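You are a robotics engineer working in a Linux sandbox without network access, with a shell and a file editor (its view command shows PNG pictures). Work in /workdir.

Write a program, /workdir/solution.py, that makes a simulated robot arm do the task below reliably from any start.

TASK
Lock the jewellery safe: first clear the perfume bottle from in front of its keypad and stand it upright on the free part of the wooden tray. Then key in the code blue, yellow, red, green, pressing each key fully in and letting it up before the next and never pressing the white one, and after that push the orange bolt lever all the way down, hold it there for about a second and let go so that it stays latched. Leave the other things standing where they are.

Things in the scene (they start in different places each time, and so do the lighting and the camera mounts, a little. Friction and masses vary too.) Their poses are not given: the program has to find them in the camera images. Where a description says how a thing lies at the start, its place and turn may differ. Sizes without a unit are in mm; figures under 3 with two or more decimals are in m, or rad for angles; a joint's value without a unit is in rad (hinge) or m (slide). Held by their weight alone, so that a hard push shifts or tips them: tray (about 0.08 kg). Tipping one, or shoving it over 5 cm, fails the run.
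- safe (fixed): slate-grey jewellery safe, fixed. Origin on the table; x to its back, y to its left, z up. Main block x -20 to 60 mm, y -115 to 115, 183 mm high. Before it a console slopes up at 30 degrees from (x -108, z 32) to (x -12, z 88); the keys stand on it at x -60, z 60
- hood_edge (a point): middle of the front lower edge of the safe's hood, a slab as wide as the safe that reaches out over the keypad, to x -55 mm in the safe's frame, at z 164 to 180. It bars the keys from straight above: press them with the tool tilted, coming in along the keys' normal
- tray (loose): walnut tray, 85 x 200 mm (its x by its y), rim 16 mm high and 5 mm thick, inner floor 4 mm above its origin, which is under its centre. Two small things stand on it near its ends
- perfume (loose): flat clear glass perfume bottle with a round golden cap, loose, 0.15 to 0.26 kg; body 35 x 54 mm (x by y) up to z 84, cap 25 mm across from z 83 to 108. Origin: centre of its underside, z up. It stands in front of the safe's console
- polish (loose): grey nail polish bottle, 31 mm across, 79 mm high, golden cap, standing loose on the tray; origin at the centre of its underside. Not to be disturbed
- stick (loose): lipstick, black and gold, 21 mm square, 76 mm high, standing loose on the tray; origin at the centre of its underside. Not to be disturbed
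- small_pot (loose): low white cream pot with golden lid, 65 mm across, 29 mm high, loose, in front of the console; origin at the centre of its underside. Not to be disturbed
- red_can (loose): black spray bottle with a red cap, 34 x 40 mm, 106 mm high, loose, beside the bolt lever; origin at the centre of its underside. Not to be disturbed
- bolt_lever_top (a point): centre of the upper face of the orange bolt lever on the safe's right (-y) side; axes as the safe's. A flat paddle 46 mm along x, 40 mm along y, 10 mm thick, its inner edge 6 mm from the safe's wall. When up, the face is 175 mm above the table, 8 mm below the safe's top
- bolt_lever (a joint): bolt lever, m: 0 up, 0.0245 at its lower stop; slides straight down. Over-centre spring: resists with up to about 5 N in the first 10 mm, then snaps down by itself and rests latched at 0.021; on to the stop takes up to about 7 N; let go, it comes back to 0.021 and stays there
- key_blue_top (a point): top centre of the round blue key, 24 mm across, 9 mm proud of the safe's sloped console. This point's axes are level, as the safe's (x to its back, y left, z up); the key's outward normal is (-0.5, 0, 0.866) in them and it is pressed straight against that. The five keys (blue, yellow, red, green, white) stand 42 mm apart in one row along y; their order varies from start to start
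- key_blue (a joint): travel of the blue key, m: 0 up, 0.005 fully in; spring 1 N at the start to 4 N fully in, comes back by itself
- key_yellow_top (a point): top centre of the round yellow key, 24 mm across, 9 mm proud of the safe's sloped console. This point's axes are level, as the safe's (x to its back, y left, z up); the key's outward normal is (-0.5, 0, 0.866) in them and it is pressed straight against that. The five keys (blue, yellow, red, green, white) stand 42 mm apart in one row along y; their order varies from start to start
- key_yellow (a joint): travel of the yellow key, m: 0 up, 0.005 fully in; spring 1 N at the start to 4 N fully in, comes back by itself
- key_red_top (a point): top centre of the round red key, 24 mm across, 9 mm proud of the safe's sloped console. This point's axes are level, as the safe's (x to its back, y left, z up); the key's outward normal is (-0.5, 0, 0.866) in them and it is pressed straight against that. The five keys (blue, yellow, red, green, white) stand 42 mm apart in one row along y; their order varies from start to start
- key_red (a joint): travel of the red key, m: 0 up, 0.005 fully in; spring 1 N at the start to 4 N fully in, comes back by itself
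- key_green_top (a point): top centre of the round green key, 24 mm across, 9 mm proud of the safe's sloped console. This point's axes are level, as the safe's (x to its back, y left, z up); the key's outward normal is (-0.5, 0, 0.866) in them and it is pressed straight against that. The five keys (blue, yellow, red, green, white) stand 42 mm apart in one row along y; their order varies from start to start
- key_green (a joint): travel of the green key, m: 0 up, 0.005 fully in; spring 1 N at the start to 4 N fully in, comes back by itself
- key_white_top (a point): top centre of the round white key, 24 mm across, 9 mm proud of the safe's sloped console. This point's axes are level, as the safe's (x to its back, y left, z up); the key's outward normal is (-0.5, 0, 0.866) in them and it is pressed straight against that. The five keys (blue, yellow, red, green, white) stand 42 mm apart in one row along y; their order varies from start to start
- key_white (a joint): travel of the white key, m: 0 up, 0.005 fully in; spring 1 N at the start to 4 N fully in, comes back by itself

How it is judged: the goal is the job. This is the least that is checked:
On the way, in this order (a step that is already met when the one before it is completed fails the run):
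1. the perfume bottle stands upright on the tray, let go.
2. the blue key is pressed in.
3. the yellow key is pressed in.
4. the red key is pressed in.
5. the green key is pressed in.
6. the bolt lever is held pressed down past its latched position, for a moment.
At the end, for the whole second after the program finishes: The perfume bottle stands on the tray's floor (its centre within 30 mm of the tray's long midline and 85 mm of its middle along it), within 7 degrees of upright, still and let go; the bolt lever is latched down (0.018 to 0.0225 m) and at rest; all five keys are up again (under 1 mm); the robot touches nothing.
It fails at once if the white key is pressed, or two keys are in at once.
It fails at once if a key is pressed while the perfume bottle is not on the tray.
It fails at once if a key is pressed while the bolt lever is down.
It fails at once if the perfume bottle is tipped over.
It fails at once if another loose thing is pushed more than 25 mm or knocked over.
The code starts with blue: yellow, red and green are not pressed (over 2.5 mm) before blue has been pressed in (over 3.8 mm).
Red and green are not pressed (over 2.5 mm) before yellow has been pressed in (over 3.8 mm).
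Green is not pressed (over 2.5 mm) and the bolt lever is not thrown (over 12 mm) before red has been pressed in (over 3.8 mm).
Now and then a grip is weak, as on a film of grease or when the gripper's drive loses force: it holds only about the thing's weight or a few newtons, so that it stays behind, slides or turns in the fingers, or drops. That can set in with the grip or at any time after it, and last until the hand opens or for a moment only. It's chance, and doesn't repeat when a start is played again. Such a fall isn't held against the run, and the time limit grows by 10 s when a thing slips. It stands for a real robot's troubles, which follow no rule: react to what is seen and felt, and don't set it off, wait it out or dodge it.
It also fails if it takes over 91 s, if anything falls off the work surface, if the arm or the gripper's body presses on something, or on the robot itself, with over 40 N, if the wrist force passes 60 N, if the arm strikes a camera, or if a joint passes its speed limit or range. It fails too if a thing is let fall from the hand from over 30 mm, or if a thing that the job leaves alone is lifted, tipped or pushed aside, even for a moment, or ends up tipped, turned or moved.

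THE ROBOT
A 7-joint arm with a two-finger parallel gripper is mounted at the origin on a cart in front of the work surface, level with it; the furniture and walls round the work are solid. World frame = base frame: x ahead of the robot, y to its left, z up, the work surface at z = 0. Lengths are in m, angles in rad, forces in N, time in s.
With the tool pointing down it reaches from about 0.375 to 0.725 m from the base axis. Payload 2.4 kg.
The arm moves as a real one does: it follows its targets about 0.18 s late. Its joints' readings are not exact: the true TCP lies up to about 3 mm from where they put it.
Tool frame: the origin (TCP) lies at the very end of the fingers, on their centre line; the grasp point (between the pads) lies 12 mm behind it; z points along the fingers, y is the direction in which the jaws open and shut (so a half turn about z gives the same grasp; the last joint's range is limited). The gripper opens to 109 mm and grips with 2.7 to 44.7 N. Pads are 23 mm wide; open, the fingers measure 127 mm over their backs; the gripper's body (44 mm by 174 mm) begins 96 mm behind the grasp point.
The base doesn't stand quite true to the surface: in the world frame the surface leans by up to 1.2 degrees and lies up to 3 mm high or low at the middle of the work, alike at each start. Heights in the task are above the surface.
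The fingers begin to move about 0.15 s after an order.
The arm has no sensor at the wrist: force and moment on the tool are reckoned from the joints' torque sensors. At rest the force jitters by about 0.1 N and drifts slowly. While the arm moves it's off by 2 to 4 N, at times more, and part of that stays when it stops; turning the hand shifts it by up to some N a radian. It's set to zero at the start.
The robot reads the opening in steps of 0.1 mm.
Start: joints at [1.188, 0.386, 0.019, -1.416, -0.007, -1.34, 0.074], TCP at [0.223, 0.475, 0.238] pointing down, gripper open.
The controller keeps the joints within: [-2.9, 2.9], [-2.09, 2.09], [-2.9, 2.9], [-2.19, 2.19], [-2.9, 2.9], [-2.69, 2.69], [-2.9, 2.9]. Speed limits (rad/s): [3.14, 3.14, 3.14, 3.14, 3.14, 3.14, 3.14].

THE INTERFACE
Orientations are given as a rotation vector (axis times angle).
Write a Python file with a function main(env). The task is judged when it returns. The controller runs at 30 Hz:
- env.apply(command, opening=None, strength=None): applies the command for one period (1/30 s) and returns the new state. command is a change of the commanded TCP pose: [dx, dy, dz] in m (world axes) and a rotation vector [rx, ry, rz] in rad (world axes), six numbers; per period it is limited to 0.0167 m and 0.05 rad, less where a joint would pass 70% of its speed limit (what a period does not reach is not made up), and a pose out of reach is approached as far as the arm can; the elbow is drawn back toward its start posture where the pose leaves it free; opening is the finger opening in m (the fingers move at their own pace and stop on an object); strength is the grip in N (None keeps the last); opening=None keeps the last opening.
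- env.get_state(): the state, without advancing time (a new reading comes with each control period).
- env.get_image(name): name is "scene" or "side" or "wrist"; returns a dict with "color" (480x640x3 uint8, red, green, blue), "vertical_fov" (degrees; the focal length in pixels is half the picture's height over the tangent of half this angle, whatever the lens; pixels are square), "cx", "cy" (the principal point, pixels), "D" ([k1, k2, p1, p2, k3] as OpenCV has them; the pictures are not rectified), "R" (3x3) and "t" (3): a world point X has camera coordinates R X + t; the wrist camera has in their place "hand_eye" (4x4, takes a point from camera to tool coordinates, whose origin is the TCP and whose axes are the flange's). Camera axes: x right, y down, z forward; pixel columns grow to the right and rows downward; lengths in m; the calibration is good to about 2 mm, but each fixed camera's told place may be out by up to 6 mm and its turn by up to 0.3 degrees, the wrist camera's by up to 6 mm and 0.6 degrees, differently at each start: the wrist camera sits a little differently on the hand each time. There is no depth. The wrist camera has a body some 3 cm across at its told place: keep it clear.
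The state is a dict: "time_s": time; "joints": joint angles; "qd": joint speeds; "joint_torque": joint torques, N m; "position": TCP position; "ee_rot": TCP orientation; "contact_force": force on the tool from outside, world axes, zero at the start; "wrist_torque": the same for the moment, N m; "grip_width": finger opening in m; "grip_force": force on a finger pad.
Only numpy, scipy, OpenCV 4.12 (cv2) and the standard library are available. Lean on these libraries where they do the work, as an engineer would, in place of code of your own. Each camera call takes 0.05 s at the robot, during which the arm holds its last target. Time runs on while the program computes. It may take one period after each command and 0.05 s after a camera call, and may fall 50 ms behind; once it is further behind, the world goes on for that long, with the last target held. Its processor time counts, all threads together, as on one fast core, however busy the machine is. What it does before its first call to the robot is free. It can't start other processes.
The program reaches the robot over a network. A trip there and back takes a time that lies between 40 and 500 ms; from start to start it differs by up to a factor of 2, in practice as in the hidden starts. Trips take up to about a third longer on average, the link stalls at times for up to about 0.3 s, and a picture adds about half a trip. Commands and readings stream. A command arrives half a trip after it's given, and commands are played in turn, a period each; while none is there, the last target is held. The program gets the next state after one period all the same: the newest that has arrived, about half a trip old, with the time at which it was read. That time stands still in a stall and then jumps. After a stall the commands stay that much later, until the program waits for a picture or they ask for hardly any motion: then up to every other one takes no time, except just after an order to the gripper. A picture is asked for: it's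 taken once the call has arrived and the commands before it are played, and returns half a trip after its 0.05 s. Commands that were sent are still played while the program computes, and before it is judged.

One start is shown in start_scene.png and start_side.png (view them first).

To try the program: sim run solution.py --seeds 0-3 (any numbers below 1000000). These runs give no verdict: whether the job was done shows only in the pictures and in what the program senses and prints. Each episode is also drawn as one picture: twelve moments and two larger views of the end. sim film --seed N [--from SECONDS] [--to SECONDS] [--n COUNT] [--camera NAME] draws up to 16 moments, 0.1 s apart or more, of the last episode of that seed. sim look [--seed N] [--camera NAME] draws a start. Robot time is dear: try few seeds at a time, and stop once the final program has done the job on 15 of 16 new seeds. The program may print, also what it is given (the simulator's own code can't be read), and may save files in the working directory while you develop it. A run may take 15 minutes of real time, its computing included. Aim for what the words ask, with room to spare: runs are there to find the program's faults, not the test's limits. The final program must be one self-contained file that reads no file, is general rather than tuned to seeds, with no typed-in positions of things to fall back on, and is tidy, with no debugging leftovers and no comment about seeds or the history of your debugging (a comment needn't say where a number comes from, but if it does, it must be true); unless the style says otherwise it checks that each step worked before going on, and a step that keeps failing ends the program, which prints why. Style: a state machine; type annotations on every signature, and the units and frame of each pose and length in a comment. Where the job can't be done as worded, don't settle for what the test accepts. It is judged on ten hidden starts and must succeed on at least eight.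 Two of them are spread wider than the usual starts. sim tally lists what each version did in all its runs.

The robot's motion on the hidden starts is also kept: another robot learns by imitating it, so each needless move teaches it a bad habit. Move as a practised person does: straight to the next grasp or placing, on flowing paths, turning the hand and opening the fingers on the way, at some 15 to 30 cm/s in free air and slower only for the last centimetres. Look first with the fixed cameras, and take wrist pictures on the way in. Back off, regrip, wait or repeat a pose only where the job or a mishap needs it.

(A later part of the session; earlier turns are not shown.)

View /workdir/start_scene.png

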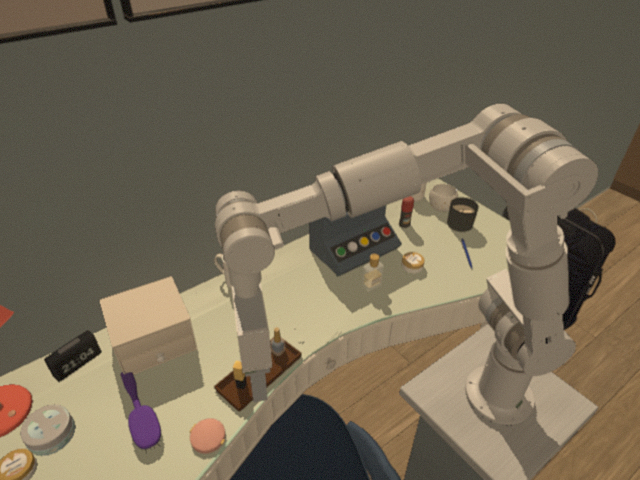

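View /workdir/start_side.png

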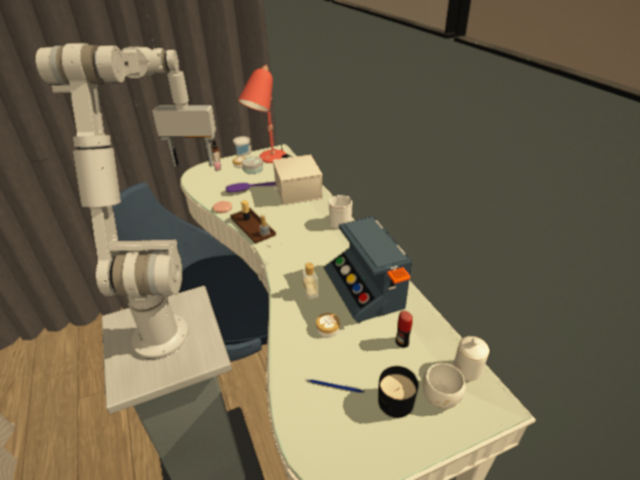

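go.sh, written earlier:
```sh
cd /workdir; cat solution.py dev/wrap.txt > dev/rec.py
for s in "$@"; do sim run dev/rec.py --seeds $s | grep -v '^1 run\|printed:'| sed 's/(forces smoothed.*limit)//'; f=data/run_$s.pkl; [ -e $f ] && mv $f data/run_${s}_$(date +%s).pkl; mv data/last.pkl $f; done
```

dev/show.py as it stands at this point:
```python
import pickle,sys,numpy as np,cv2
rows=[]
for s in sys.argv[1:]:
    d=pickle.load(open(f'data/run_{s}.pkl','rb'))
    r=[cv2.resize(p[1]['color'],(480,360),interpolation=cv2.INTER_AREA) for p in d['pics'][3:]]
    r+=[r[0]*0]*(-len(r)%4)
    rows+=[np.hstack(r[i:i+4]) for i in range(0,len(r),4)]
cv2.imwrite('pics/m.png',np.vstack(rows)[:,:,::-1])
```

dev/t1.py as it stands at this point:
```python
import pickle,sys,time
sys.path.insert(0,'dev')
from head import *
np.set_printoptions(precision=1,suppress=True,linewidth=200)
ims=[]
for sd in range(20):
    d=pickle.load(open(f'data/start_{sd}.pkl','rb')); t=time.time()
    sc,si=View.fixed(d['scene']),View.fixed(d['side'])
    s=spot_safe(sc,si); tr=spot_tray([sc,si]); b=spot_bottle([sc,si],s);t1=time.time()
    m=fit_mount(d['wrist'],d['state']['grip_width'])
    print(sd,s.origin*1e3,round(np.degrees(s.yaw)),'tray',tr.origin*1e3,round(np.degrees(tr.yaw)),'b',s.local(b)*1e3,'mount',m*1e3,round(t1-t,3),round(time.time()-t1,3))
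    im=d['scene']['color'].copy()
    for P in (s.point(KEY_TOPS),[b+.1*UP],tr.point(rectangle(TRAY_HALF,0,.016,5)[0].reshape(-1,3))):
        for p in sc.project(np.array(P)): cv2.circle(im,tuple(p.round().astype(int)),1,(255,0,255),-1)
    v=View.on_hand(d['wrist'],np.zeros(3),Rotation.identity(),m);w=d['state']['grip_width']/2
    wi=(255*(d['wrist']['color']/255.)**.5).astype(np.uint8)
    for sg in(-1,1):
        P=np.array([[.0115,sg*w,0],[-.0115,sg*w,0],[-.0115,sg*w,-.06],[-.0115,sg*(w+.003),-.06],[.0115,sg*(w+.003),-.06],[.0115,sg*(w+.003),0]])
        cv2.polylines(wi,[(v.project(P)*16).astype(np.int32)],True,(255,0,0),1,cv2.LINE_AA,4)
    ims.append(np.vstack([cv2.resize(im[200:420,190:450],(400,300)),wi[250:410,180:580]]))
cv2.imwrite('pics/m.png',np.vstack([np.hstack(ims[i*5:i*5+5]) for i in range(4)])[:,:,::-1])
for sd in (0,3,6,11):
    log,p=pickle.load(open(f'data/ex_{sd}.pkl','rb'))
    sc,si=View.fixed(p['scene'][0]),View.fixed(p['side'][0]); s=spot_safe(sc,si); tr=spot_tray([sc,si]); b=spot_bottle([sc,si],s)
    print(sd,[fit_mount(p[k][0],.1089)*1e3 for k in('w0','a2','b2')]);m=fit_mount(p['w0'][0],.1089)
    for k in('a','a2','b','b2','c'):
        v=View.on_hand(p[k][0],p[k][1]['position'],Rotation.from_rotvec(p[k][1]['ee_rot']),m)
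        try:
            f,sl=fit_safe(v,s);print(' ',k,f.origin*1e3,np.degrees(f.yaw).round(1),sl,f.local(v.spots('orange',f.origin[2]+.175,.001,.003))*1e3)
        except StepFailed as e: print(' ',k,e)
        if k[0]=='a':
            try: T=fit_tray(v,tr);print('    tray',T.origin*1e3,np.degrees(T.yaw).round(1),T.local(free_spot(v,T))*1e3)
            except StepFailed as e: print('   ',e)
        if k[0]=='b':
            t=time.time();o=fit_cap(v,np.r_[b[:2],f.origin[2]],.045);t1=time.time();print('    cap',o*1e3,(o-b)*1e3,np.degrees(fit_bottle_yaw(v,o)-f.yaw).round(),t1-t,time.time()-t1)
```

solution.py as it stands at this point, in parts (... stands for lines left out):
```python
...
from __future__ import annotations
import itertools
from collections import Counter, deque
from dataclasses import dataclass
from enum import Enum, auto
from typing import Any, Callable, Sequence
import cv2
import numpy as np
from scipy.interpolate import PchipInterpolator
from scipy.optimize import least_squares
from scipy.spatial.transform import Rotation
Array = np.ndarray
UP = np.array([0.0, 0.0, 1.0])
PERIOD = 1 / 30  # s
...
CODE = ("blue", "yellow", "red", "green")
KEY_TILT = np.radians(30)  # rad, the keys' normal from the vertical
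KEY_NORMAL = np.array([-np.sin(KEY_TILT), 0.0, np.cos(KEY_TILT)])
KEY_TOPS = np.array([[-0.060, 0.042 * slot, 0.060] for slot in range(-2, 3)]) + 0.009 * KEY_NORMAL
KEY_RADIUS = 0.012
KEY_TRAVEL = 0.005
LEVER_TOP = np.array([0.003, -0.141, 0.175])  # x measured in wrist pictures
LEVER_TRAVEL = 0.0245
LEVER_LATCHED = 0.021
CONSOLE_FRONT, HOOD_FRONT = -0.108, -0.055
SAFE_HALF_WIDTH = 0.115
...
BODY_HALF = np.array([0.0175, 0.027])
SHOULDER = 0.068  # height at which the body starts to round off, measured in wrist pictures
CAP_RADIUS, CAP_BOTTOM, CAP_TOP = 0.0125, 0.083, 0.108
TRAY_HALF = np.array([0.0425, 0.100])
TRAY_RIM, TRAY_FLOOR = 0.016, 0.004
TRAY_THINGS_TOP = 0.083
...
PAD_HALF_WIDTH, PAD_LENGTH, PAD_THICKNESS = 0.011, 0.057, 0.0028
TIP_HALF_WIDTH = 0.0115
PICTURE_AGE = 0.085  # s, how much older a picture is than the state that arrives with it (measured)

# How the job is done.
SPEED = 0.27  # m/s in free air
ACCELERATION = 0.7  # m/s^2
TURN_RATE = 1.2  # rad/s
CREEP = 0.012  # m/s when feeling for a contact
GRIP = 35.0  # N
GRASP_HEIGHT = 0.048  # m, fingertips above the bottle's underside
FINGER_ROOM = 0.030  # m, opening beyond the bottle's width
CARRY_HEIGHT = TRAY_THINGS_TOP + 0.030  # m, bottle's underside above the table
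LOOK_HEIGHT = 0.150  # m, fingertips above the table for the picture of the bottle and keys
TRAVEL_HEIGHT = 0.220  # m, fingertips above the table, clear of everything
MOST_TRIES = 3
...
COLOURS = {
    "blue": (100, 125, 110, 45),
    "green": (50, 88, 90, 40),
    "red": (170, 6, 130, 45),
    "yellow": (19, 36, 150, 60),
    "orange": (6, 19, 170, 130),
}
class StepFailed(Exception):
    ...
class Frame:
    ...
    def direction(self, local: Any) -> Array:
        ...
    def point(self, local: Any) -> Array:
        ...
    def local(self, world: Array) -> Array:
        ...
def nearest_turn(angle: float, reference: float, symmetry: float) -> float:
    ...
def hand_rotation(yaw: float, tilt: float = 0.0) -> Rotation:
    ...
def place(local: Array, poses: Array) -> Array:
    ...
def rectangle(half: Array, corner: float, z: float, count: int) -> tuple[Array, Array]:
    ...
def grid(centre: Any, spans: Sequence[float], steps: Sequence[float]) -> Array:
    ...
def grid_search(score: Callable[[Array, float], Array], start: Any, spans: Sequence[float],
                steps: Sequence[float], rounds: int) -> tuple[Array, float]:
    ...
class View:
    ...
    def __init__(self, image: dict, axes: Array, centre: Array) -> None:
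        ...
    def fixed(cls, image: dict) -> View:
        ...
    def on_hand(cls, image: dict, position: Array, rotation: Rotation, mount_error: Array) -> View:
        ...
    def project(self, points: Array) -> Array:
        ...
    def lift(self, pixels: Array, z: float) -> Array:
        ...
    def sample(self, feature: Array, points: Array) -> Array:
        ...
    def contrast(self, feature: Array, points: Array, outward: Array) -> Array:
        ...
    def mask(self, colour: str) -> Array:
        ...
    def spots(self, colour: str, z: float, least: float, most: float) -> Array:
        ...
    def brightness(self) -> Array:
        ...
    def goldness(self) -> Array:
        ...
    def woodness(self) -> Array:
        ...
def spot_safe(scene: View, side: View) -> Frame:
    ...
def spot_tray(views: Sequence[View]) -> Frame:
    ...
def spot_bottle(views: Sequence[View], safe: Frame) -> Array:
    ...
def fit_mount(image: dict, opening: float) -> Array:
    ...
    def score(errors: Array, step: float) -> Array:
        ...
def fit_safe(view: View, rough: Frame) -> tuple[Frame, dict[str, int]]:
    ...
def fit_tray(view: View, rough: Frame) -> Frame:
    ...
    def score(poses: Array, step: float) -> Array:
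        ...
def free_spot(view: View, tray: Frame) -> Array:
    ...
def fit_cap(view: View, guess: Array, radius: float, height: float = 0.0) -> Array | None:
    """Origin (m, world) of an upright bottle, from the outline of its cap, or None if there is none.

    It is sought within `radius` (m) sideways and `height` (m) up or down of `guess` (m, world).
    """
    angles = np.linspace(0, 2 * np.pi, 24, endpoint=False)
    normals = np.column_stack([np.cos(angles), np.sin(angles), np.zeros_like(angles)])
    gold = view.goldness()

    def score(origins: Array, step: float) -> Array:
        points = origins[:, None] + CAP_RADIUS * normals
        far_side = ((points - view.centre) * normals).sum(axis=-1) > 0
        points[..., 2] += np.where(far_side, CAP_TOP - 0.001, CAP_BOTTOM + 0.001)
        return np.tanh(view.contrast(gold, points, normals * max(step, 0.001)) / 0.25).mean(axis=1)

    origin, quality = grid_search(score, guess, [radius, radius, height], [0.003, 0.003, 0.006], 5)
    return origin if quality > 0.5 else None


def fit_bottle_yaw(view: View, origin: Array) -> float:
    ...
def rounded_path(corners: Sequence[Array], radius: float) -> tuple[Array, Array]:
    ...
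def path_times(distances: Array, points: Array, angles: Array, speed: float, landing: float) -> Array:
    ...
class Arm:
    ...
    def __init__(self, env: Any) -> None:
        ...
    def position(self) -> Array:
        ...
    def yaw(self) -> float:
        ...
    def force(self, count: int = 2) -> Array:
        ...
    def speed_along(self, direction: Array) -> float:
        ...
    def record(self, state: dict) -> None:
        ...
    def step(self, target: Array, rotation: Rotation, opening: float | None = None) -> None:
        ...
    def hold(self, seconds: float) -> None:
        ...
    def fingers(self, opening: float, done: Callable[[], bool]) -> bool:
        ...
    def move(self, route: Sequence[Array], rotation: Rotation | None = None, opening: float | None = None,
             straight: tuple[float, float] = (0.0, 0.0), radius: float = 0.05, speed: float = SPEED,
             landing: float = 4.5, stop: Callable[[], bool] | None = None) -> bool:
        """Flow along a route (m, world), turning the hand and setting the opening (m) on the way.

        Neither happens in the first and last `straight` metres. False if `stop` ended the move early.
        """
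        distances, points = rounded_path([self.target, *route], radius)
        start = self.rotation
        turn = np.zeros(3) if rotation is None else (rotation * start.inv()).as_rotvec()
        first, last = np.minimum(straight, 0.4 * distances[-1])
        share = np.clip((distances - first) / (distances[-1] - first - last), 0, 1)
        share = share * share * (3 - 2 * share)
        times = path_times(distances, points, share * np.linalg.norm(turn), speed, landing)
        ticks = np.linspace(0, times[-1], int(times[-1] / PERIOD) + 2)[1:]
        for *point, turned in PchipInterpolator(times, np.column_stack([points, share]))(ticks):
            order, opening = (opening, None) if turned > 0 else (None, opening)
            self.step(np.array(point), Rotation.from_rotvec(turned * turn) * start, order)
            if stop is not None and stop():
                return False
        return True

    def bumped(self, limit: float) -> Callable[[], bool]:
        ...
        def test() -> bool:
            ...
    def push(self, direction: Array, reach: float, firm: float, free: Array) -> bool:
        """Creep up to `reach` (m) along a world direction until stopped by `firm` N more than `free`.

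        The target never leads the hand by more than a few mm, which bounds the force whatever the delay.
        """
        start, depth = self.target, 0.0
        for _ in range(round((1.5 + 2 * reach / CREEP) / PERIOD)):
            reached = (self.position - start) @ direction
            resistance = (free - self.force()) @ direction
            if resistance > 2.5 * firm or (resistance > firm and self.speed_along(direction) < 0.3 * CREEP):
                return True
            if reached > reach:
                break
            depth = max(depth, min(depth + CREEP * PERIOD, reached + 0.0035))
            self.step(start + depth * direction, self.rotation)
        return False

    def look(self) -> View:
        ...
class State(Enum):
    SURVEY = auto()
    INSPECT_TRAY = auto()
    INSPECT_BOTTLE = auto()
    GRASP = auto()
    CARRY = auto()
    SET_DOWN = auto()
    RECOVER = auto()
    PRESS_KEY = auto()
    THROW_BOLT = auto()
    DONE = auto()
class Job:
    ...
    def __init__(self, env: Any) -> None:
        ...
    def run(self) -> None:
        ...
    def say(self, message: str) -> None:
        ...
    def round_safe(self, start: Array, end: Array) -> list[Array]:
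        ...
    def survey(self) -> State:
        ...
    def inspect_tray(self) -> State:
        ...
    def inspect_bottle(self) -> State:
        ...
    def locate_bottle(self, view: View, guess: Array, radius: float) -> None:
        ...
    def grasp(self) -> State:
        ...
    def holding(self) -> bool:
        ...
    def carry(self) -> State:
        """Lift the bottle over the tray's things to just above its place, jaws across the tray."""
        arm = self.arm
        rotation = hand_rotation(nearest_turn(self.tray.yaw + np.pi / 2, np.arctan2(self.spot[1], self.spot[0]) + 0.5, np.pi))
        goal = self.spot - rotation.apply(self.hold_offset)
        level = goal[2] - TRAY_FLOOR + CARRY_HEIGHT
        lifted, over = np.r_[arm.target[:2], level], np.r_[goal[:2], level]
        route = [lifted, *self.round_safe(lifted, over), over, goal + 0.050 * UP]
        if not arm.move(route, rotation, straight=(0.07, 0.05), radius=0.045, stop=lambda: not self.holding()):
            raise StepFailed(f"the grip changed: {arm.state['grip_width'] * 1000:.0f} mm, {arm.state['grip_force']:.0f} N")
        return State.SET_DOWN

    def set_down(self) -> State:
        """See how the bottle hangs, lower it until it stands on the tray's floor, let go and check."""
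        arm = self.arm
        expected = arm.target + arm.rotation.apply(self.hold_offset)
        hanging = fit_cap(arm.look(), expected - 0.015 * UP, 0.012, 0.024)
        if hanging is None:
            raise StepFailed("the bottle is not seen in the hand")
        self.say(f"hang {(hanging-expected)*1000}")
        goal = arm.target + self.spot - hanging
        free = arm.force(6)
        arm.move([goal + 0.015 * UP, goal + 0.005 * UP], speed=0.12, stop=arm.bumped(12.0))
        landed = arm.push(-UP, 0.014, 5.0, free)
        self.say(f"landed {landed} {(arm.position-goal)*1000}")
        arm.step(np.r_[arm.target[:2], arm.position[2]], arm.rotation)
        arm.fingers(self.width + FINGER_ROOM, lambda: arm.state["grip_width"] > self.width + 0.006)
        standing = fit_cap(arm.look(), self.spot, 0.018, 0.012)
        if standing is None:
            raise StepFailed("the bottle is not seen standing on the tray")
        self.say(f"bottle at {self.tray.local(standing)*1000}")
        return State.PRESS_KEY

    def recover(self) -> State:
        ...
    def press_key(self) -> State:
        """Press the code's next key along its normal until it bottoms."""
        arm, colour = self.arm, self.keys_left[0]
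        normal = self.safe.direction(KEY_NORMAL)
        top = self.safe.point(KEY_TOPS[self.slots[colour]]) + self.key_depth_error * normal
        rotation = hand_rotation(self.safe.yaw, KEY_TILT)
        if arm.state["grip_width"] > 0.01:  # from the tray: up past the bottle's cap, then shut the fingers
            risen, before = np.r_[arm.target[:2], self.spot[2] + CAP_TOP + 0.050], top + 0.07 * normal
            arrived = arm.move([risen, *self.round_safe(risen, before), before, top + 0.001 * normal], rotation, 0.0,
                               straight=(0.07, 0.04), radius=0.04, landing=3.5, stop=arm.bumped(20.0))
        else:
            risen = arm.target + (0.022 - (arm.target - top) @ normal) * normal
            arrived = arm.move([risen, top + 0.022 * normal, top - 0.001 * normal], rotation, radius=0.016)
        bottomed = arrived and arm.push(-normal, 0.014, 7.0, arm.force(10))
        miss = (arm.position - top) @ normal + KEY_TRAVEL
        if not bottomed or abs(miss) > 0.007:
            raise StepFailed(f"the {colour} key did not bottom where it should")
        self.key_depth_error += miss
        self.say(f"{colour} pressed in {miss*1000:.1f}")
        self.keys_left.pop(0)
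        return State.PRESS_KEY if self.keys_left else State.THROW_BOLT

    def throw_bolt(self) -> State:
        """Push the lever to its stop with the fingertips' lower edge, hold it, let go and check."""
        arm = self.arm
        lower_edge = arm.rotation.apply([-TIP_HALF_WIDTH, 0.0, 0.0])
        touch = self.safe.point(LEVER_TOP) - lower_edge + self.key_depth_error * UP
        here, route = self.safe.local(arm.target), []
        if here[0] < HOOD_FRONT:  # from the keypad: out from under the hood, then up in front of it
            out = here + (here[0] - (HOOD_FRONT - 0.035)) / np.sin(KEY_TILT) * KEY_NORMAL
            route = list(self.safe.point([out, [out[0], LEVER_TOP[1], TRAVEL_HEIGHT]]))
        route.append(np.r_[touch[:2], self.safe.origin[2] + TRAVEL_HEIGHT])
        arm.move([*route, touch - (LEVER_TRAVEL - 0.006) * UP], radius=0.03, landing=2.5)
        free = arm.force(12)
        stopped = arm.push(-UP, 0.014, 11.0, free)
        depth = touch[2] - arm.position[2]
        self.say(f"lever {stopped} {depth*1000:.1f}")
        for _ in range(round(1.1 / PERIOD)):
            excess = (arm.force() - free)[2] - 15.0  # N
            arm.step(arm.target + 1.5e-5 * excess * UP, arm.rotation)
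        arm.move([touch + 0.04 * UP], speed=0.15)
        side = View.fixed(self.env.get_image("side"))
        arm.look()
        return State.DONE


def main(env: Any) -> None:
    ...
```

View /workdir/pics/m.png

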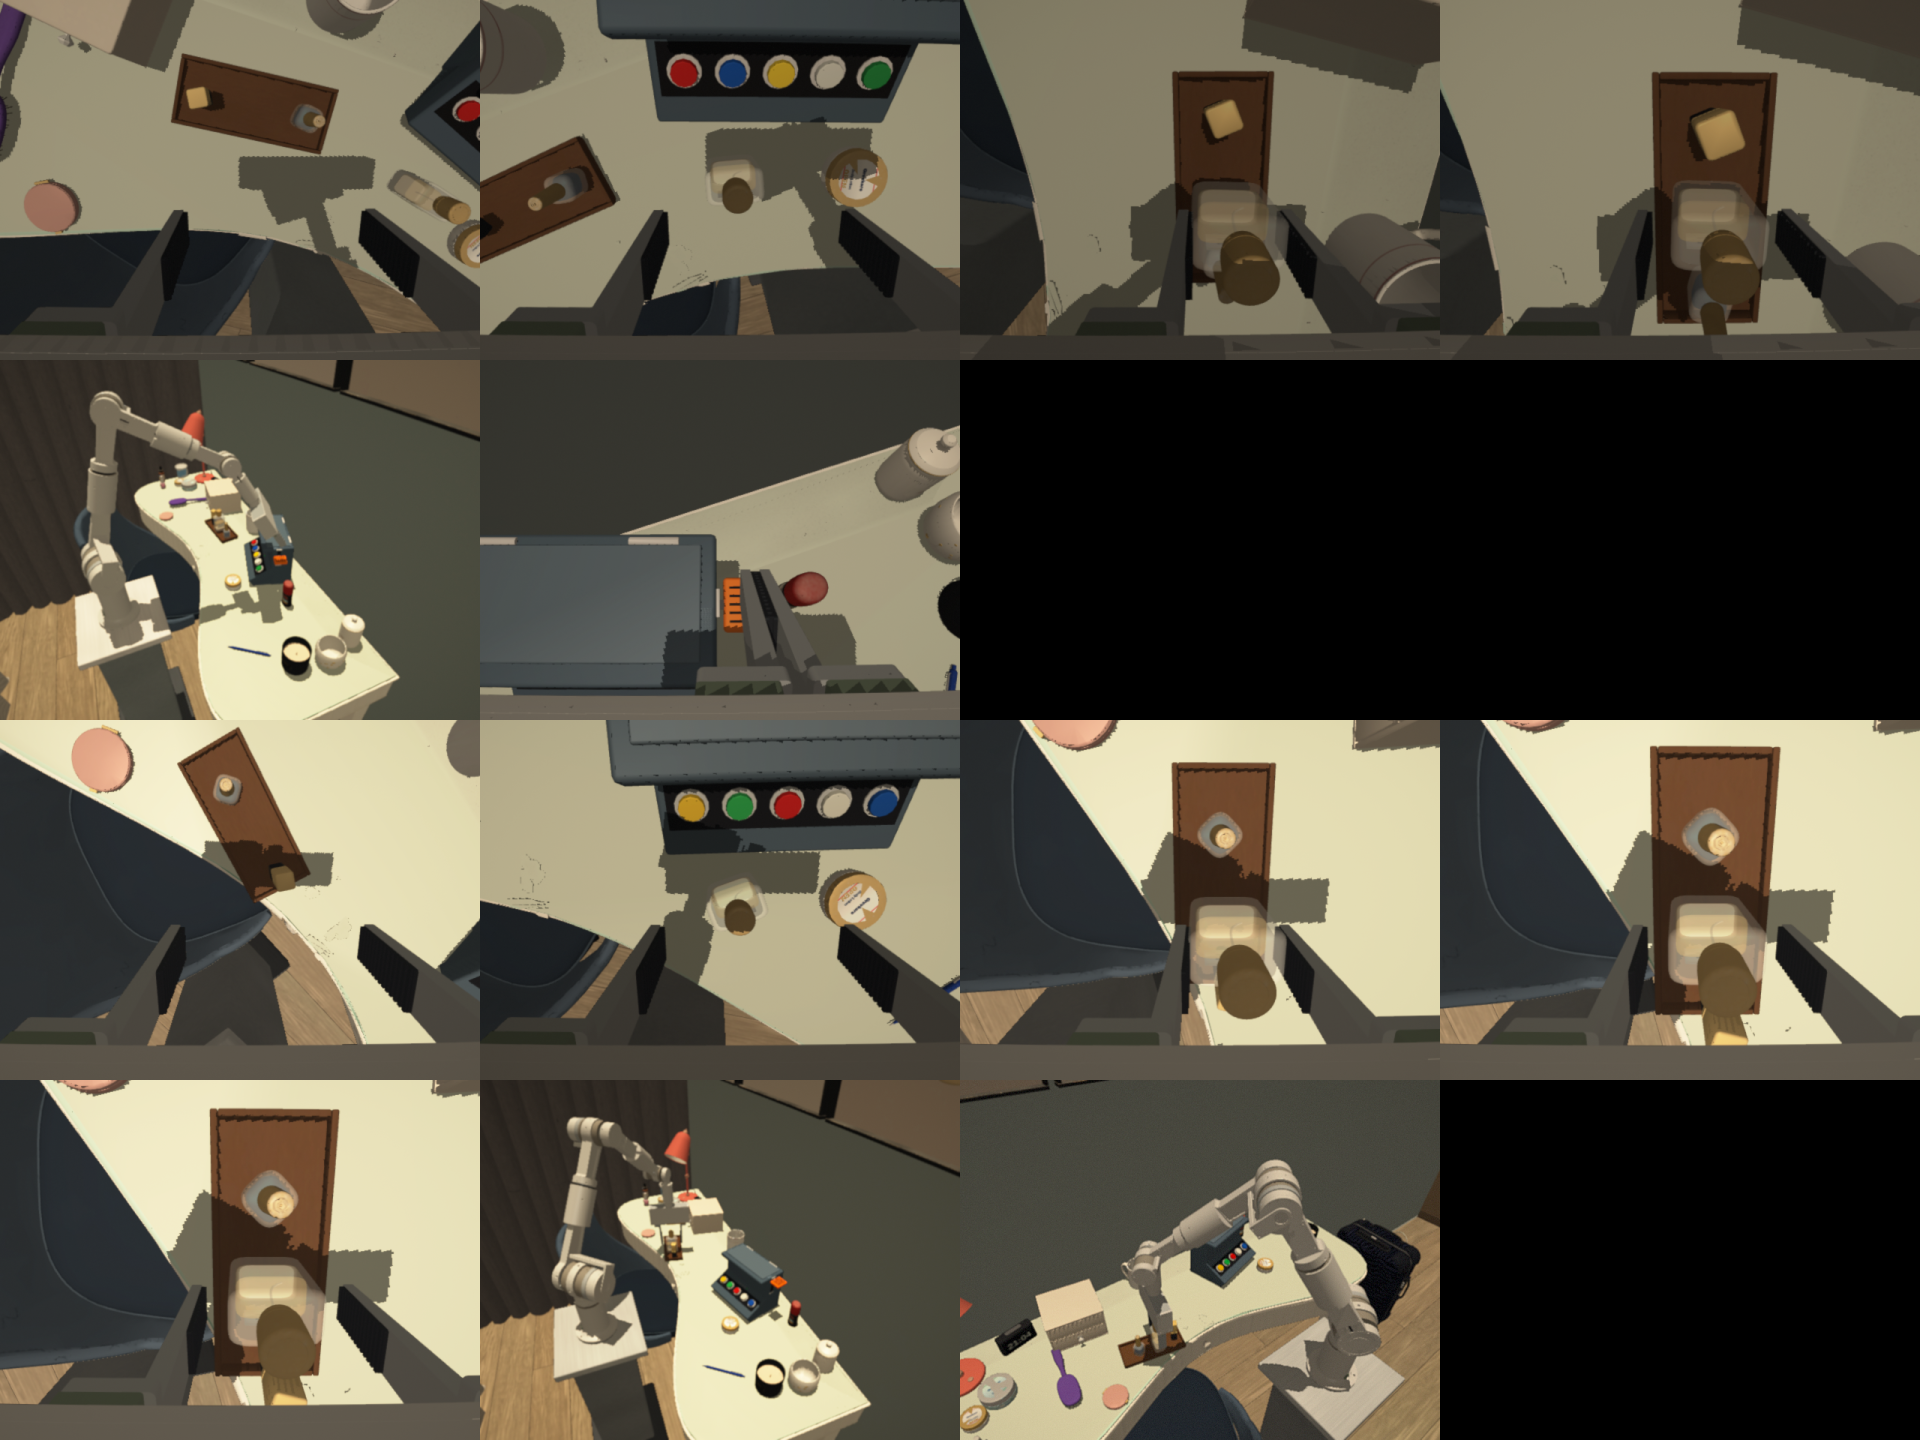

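```bash
cd /workdir; python3 - <<'E'
s=open('solution.py').read()
def rep(a,b):
    global s
    assert s.count(a)==1,a
    s=s.replace(a,b)
rep("    gold = view.goldness()\n\n","    gold, wood = view.goldness(), view.woodness()\n\n")
rep("""        return np.tanh(view.contrast(gold, points, normals * max(step, 0.001)) / 0.25).mean(axis=1)
""","""        outward = normals * max(step, 0.001)
        inner, outer = view.sample(gold, points - outward), view.sample(gold, points + outward)
        against_walnut = -2 * view.contrast(wood, points, outward) * (inner > 0.4)
        return np.tanh(np.maximum(inner - outer, against_walnut) / 0.25).mean(axis=1)
""")
rep("TURN_RATE = 1.2","TURN_RATE = 1.4")
rep("""        share = share * share * (3 - 2 * share)
""","""        rate = np.minimum(4 * np.minimum(share, 1 - share), 1)
        share = np.cumsum(rate) / rate.sum()
""")
rep("reached + 0.0035","reached + 0.0026")
rep("straight=(0.07, 0.05), radius=0.045","straight=(0.05, 0.035), radius=0.045")
rep("before, top + 0.001 * normal]","before, top - 0.001 * normal]")
rep("top - 0.001 * normal], rotation, radius=0.016)","top - (KEY_TRAVEL - 0.0005) * normal], rotation, radius=0.016)")
rep("(LEVER_TRAVEL - 0.006) * UP], radius=0.03, landing=2.5)","(LEVER_TRAVEL - 0.002) * UP], radius=0.03, landing=2.5)")
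rep("""        goal = arm.target + self.spot - hanging
""","""        self.say(f"z safe {self.safe.origin[2]*1000:.1f} tray {self.tray.origin[2]*1000:.1f} spot {self.tray.local(self.spot)*1000}")
        goal = arm.target + self.spot - hanging + 0.006*UP
""")
open('solution.py','w').write(s)
E
cat > dev/t3.py <<'E'
import pickle,sys
sys.path.insert(0,'.')
import solution
from solution import *
np.set_printoptions(precision=1,suppress=True,linewidth=200)
gs=solution.grid_search
def g(*a):
    r=gs(*a);print('   q',round(r[1],2),end=' ');return r
solution.grid_search=g
for s in sys.argv[1:]:
    d=pickle.load(open(f'data/run_{s}.pkl','rb'));J=d['job'];V=[View(*v) for v in d['views']]
    print(fit_cap(V[1],J['bottle'][0],.06)-J['bottle'][0]); print((fit_cap(V[1],J['bottle'][0],.006,.02)-J['bottle'][0])*1e3)
    print((fit_cap(V[3],J['spot'],.018,.012)-J['spot'])*1e3)
    print(fit_cap(V[0],J['spot'],.1,.0))
for sd in range(20):
    d=pickle.load(open(f'data/start_{sd}.pkl','rb'));sc,si=View.fixed(d['scene']),View.fixed(d['side']);f=spot_safe(sc,si)
    P=np.vstack([si.spots(c,.066,5e-5,1e-3) for c in CODE]);P=P[np.linalg.norm(P[:,None]-f.point(KEY_TOPS),axis=-1).min(1)<.02]
    u=np.linalg.svd(P-P.mean(0))[2][0];u*=np.sign(u[1]);print(round(1e3*((f.point(LEVER_TOP)-P.mean(0))@[u[1],-u[0],0])-64.5),end=' ')
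E
python3 dev/t3.py 0 3; echo; bash dev/go.sh 1 2 3 4 5 6
```

```text
   q 0.77 [0. 0. 0.]
   q 0.82 [-2.8  0.4 -8.2]
   q 0.85 [-1.9  2.6  4.5]
   q 0.55 [ 0.5  0.4 -0. ]
   q 0.76 [0. 0. 0.]
   q 0.82 [-1.7 -0.8 -5.2]
   q 0.56 [-0.9  4.3 10.5]
   q 0.54 [ 0.4  0.3 -0. ]
4 1 2 -2 3 2 -1 2 2 3 1 2 0 0 -2 2 1 1 4 2 
seed 1: stopped at 22.92 s: the force at the wrist passed 60 N (22.92 s)
  peaks : {'wrist_N': 61.57, 'joint_speed': 0.32}
      8.9 s  hang [0.375 0.    2.625]
      8.9 s  z safe -7.6 tray -10.0 spot [ 2.77593762e-14 -5.00000000e+00  4.00000000e+00]
     10.6 s  landed True [-0.34586365 -0.59755944  1.1695294 ]
     11.2 s  bottle at [-0.7141203  -4.03488941  8.875     ]
     14.9 s  blue pressed in 2.5
     16.8 s  yellow pressed in 0.7
     18.6 s  red pressed in -0.4
     20.4 s  green pressed in 0.6
seed 1 drawn, picture: /workdir/pics/film_29_1.png
seed 2: ran (30.12 s)
  peaks : {'wrist_N': 28.29, 'joint_speed': 0.31}
      8.8 s  hang [-0.1875  0.375   5.25  ]
      8.8 s  z safe -7.2 tray -10.0 spot [3.77530621e-15 1.70000000e+01 4.00000000e+00]
     11.9 s  landed True [-0.1023358   0.00708781 -6.22834088]
     12.6 s  bottle at [-0.48434299 15.7376463   8.875     ]
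     16.3 s  blue pressed in 1.9
     18.1 s  yellow pressed in 0.4
     20.0 s  red pressed in 0.4
     22.4 s  green pressed in -1.2
     26.2 s  lever True 24.6
     28.8 s  the safe is locked
seed 2 drawn, picture: /workdir/pics/film_30_2.png
seed 3: ran (29.97 s)
  peaks : {'wrist_N': 28.4, 'joint_speed': 0.28}
      9.8 s  hang [0.9375 0.     3.375 ]
      9.8 s  z safe -7.9 tray -11.0 spot [-2.59581166e-15  2.00000000e+01  4.00000000e+00]
     11.2 s  landed True [ 0.11899464 -0.11740668  2.89792952]
     12.0 s  bottle at [ 1.33250289 18.38167763 10.75      ]
     16.6 s  blue pressed in 2.1
     18.9 s  yellow pressed in 0.8
     20.9 s  red pressed in -0.5
     22.6 s  green pressed in 0.2
     26.2 s  lever True 25.0
     28.6 s  the safe is locked
seed 3 drawn, picture: /workdir/pics/film_31_3.png
seed 4: stopped at 22.04 s: the force at the wrist passed 60 N (22.04 s)
  peaks : {'wrist_N': 62.75, 'joint_speed': 0.46}
      8.7 s  hang [ 0.375 -0.75   1.125]
      8.7 s  z safe -6.7 tray -10.0 spot [0. 0. 4.]
     10.3 s  landed True [-0.2554827 -0.3151433  0.2848083]
     10.9 s  bottle at [ 1.17232245 -0.67363571  8.125     ]
     14.2 s  blue pressed in 2.7
     16.0 s  yellow pressed in -0.3
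     18.0 s  red pressed in -0.5
     19.8 s  green pressed in 0.2
seed 4 drawn, picture: /workdir/pics/film_32_4.png
seed 5: ran (28.73 s)
  peaks : {'wrist_N': 24.65, 'joint_speed': 0.33}
      9.0 s  hang [ 0.5625 -0.5625  2.25  ]
      9.0 s  z safe -6.2 tray -10.0 spot [ 4.95375187e-15 -1.20000000e+01  4.00000000e+00]
     11.0 s  landed True [-0.19920527 -0.29300467  1.70443761]
     11.8 s  bottle at [ -0.83131536 -10.9671751    9.625     ]
     15.5 s  blue pressed in 1.3
     17.4 s  yellow pressed in 0.7
     19.1 s  red pressed in -0.3
     20.9 s  green pressed in 0.8
     25.1 s  lever True 26.2
     27.4 s  the safe is locked
seed 5 drawn, picture: /workdir/pics/film_33_5.png
seed 6: ran (33.97 s)
  peaks : {'wrist_N': 21.12, 'joint_speed': 0.34}
      9.8 s  hang [ 0.5625 -0.375   4.875 ]
      9.8 s  z safe -7.2 tray -10.0 spot [ 2.40392895e-14 -1.20000000e+01  4.00000000e+00]
     12.1 s  landed True [ 0.57668778 -0.10738378  2.74994991]
     12.8 s  bottle at [ -0.4831892  -10.73720421   8.5       ]
     16.7 s  blue pressed in 2.4
     19.2 s  yellow pressed in -0.3
     21.8 s  red pressed in -0.3
     23.9 s  green pressed in 0.2
     30.3 s  lever True 25.2
     32.6 s  the safe is locked
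seed 6 drawn, picture: /workdir/pics/film_34_6.png
```

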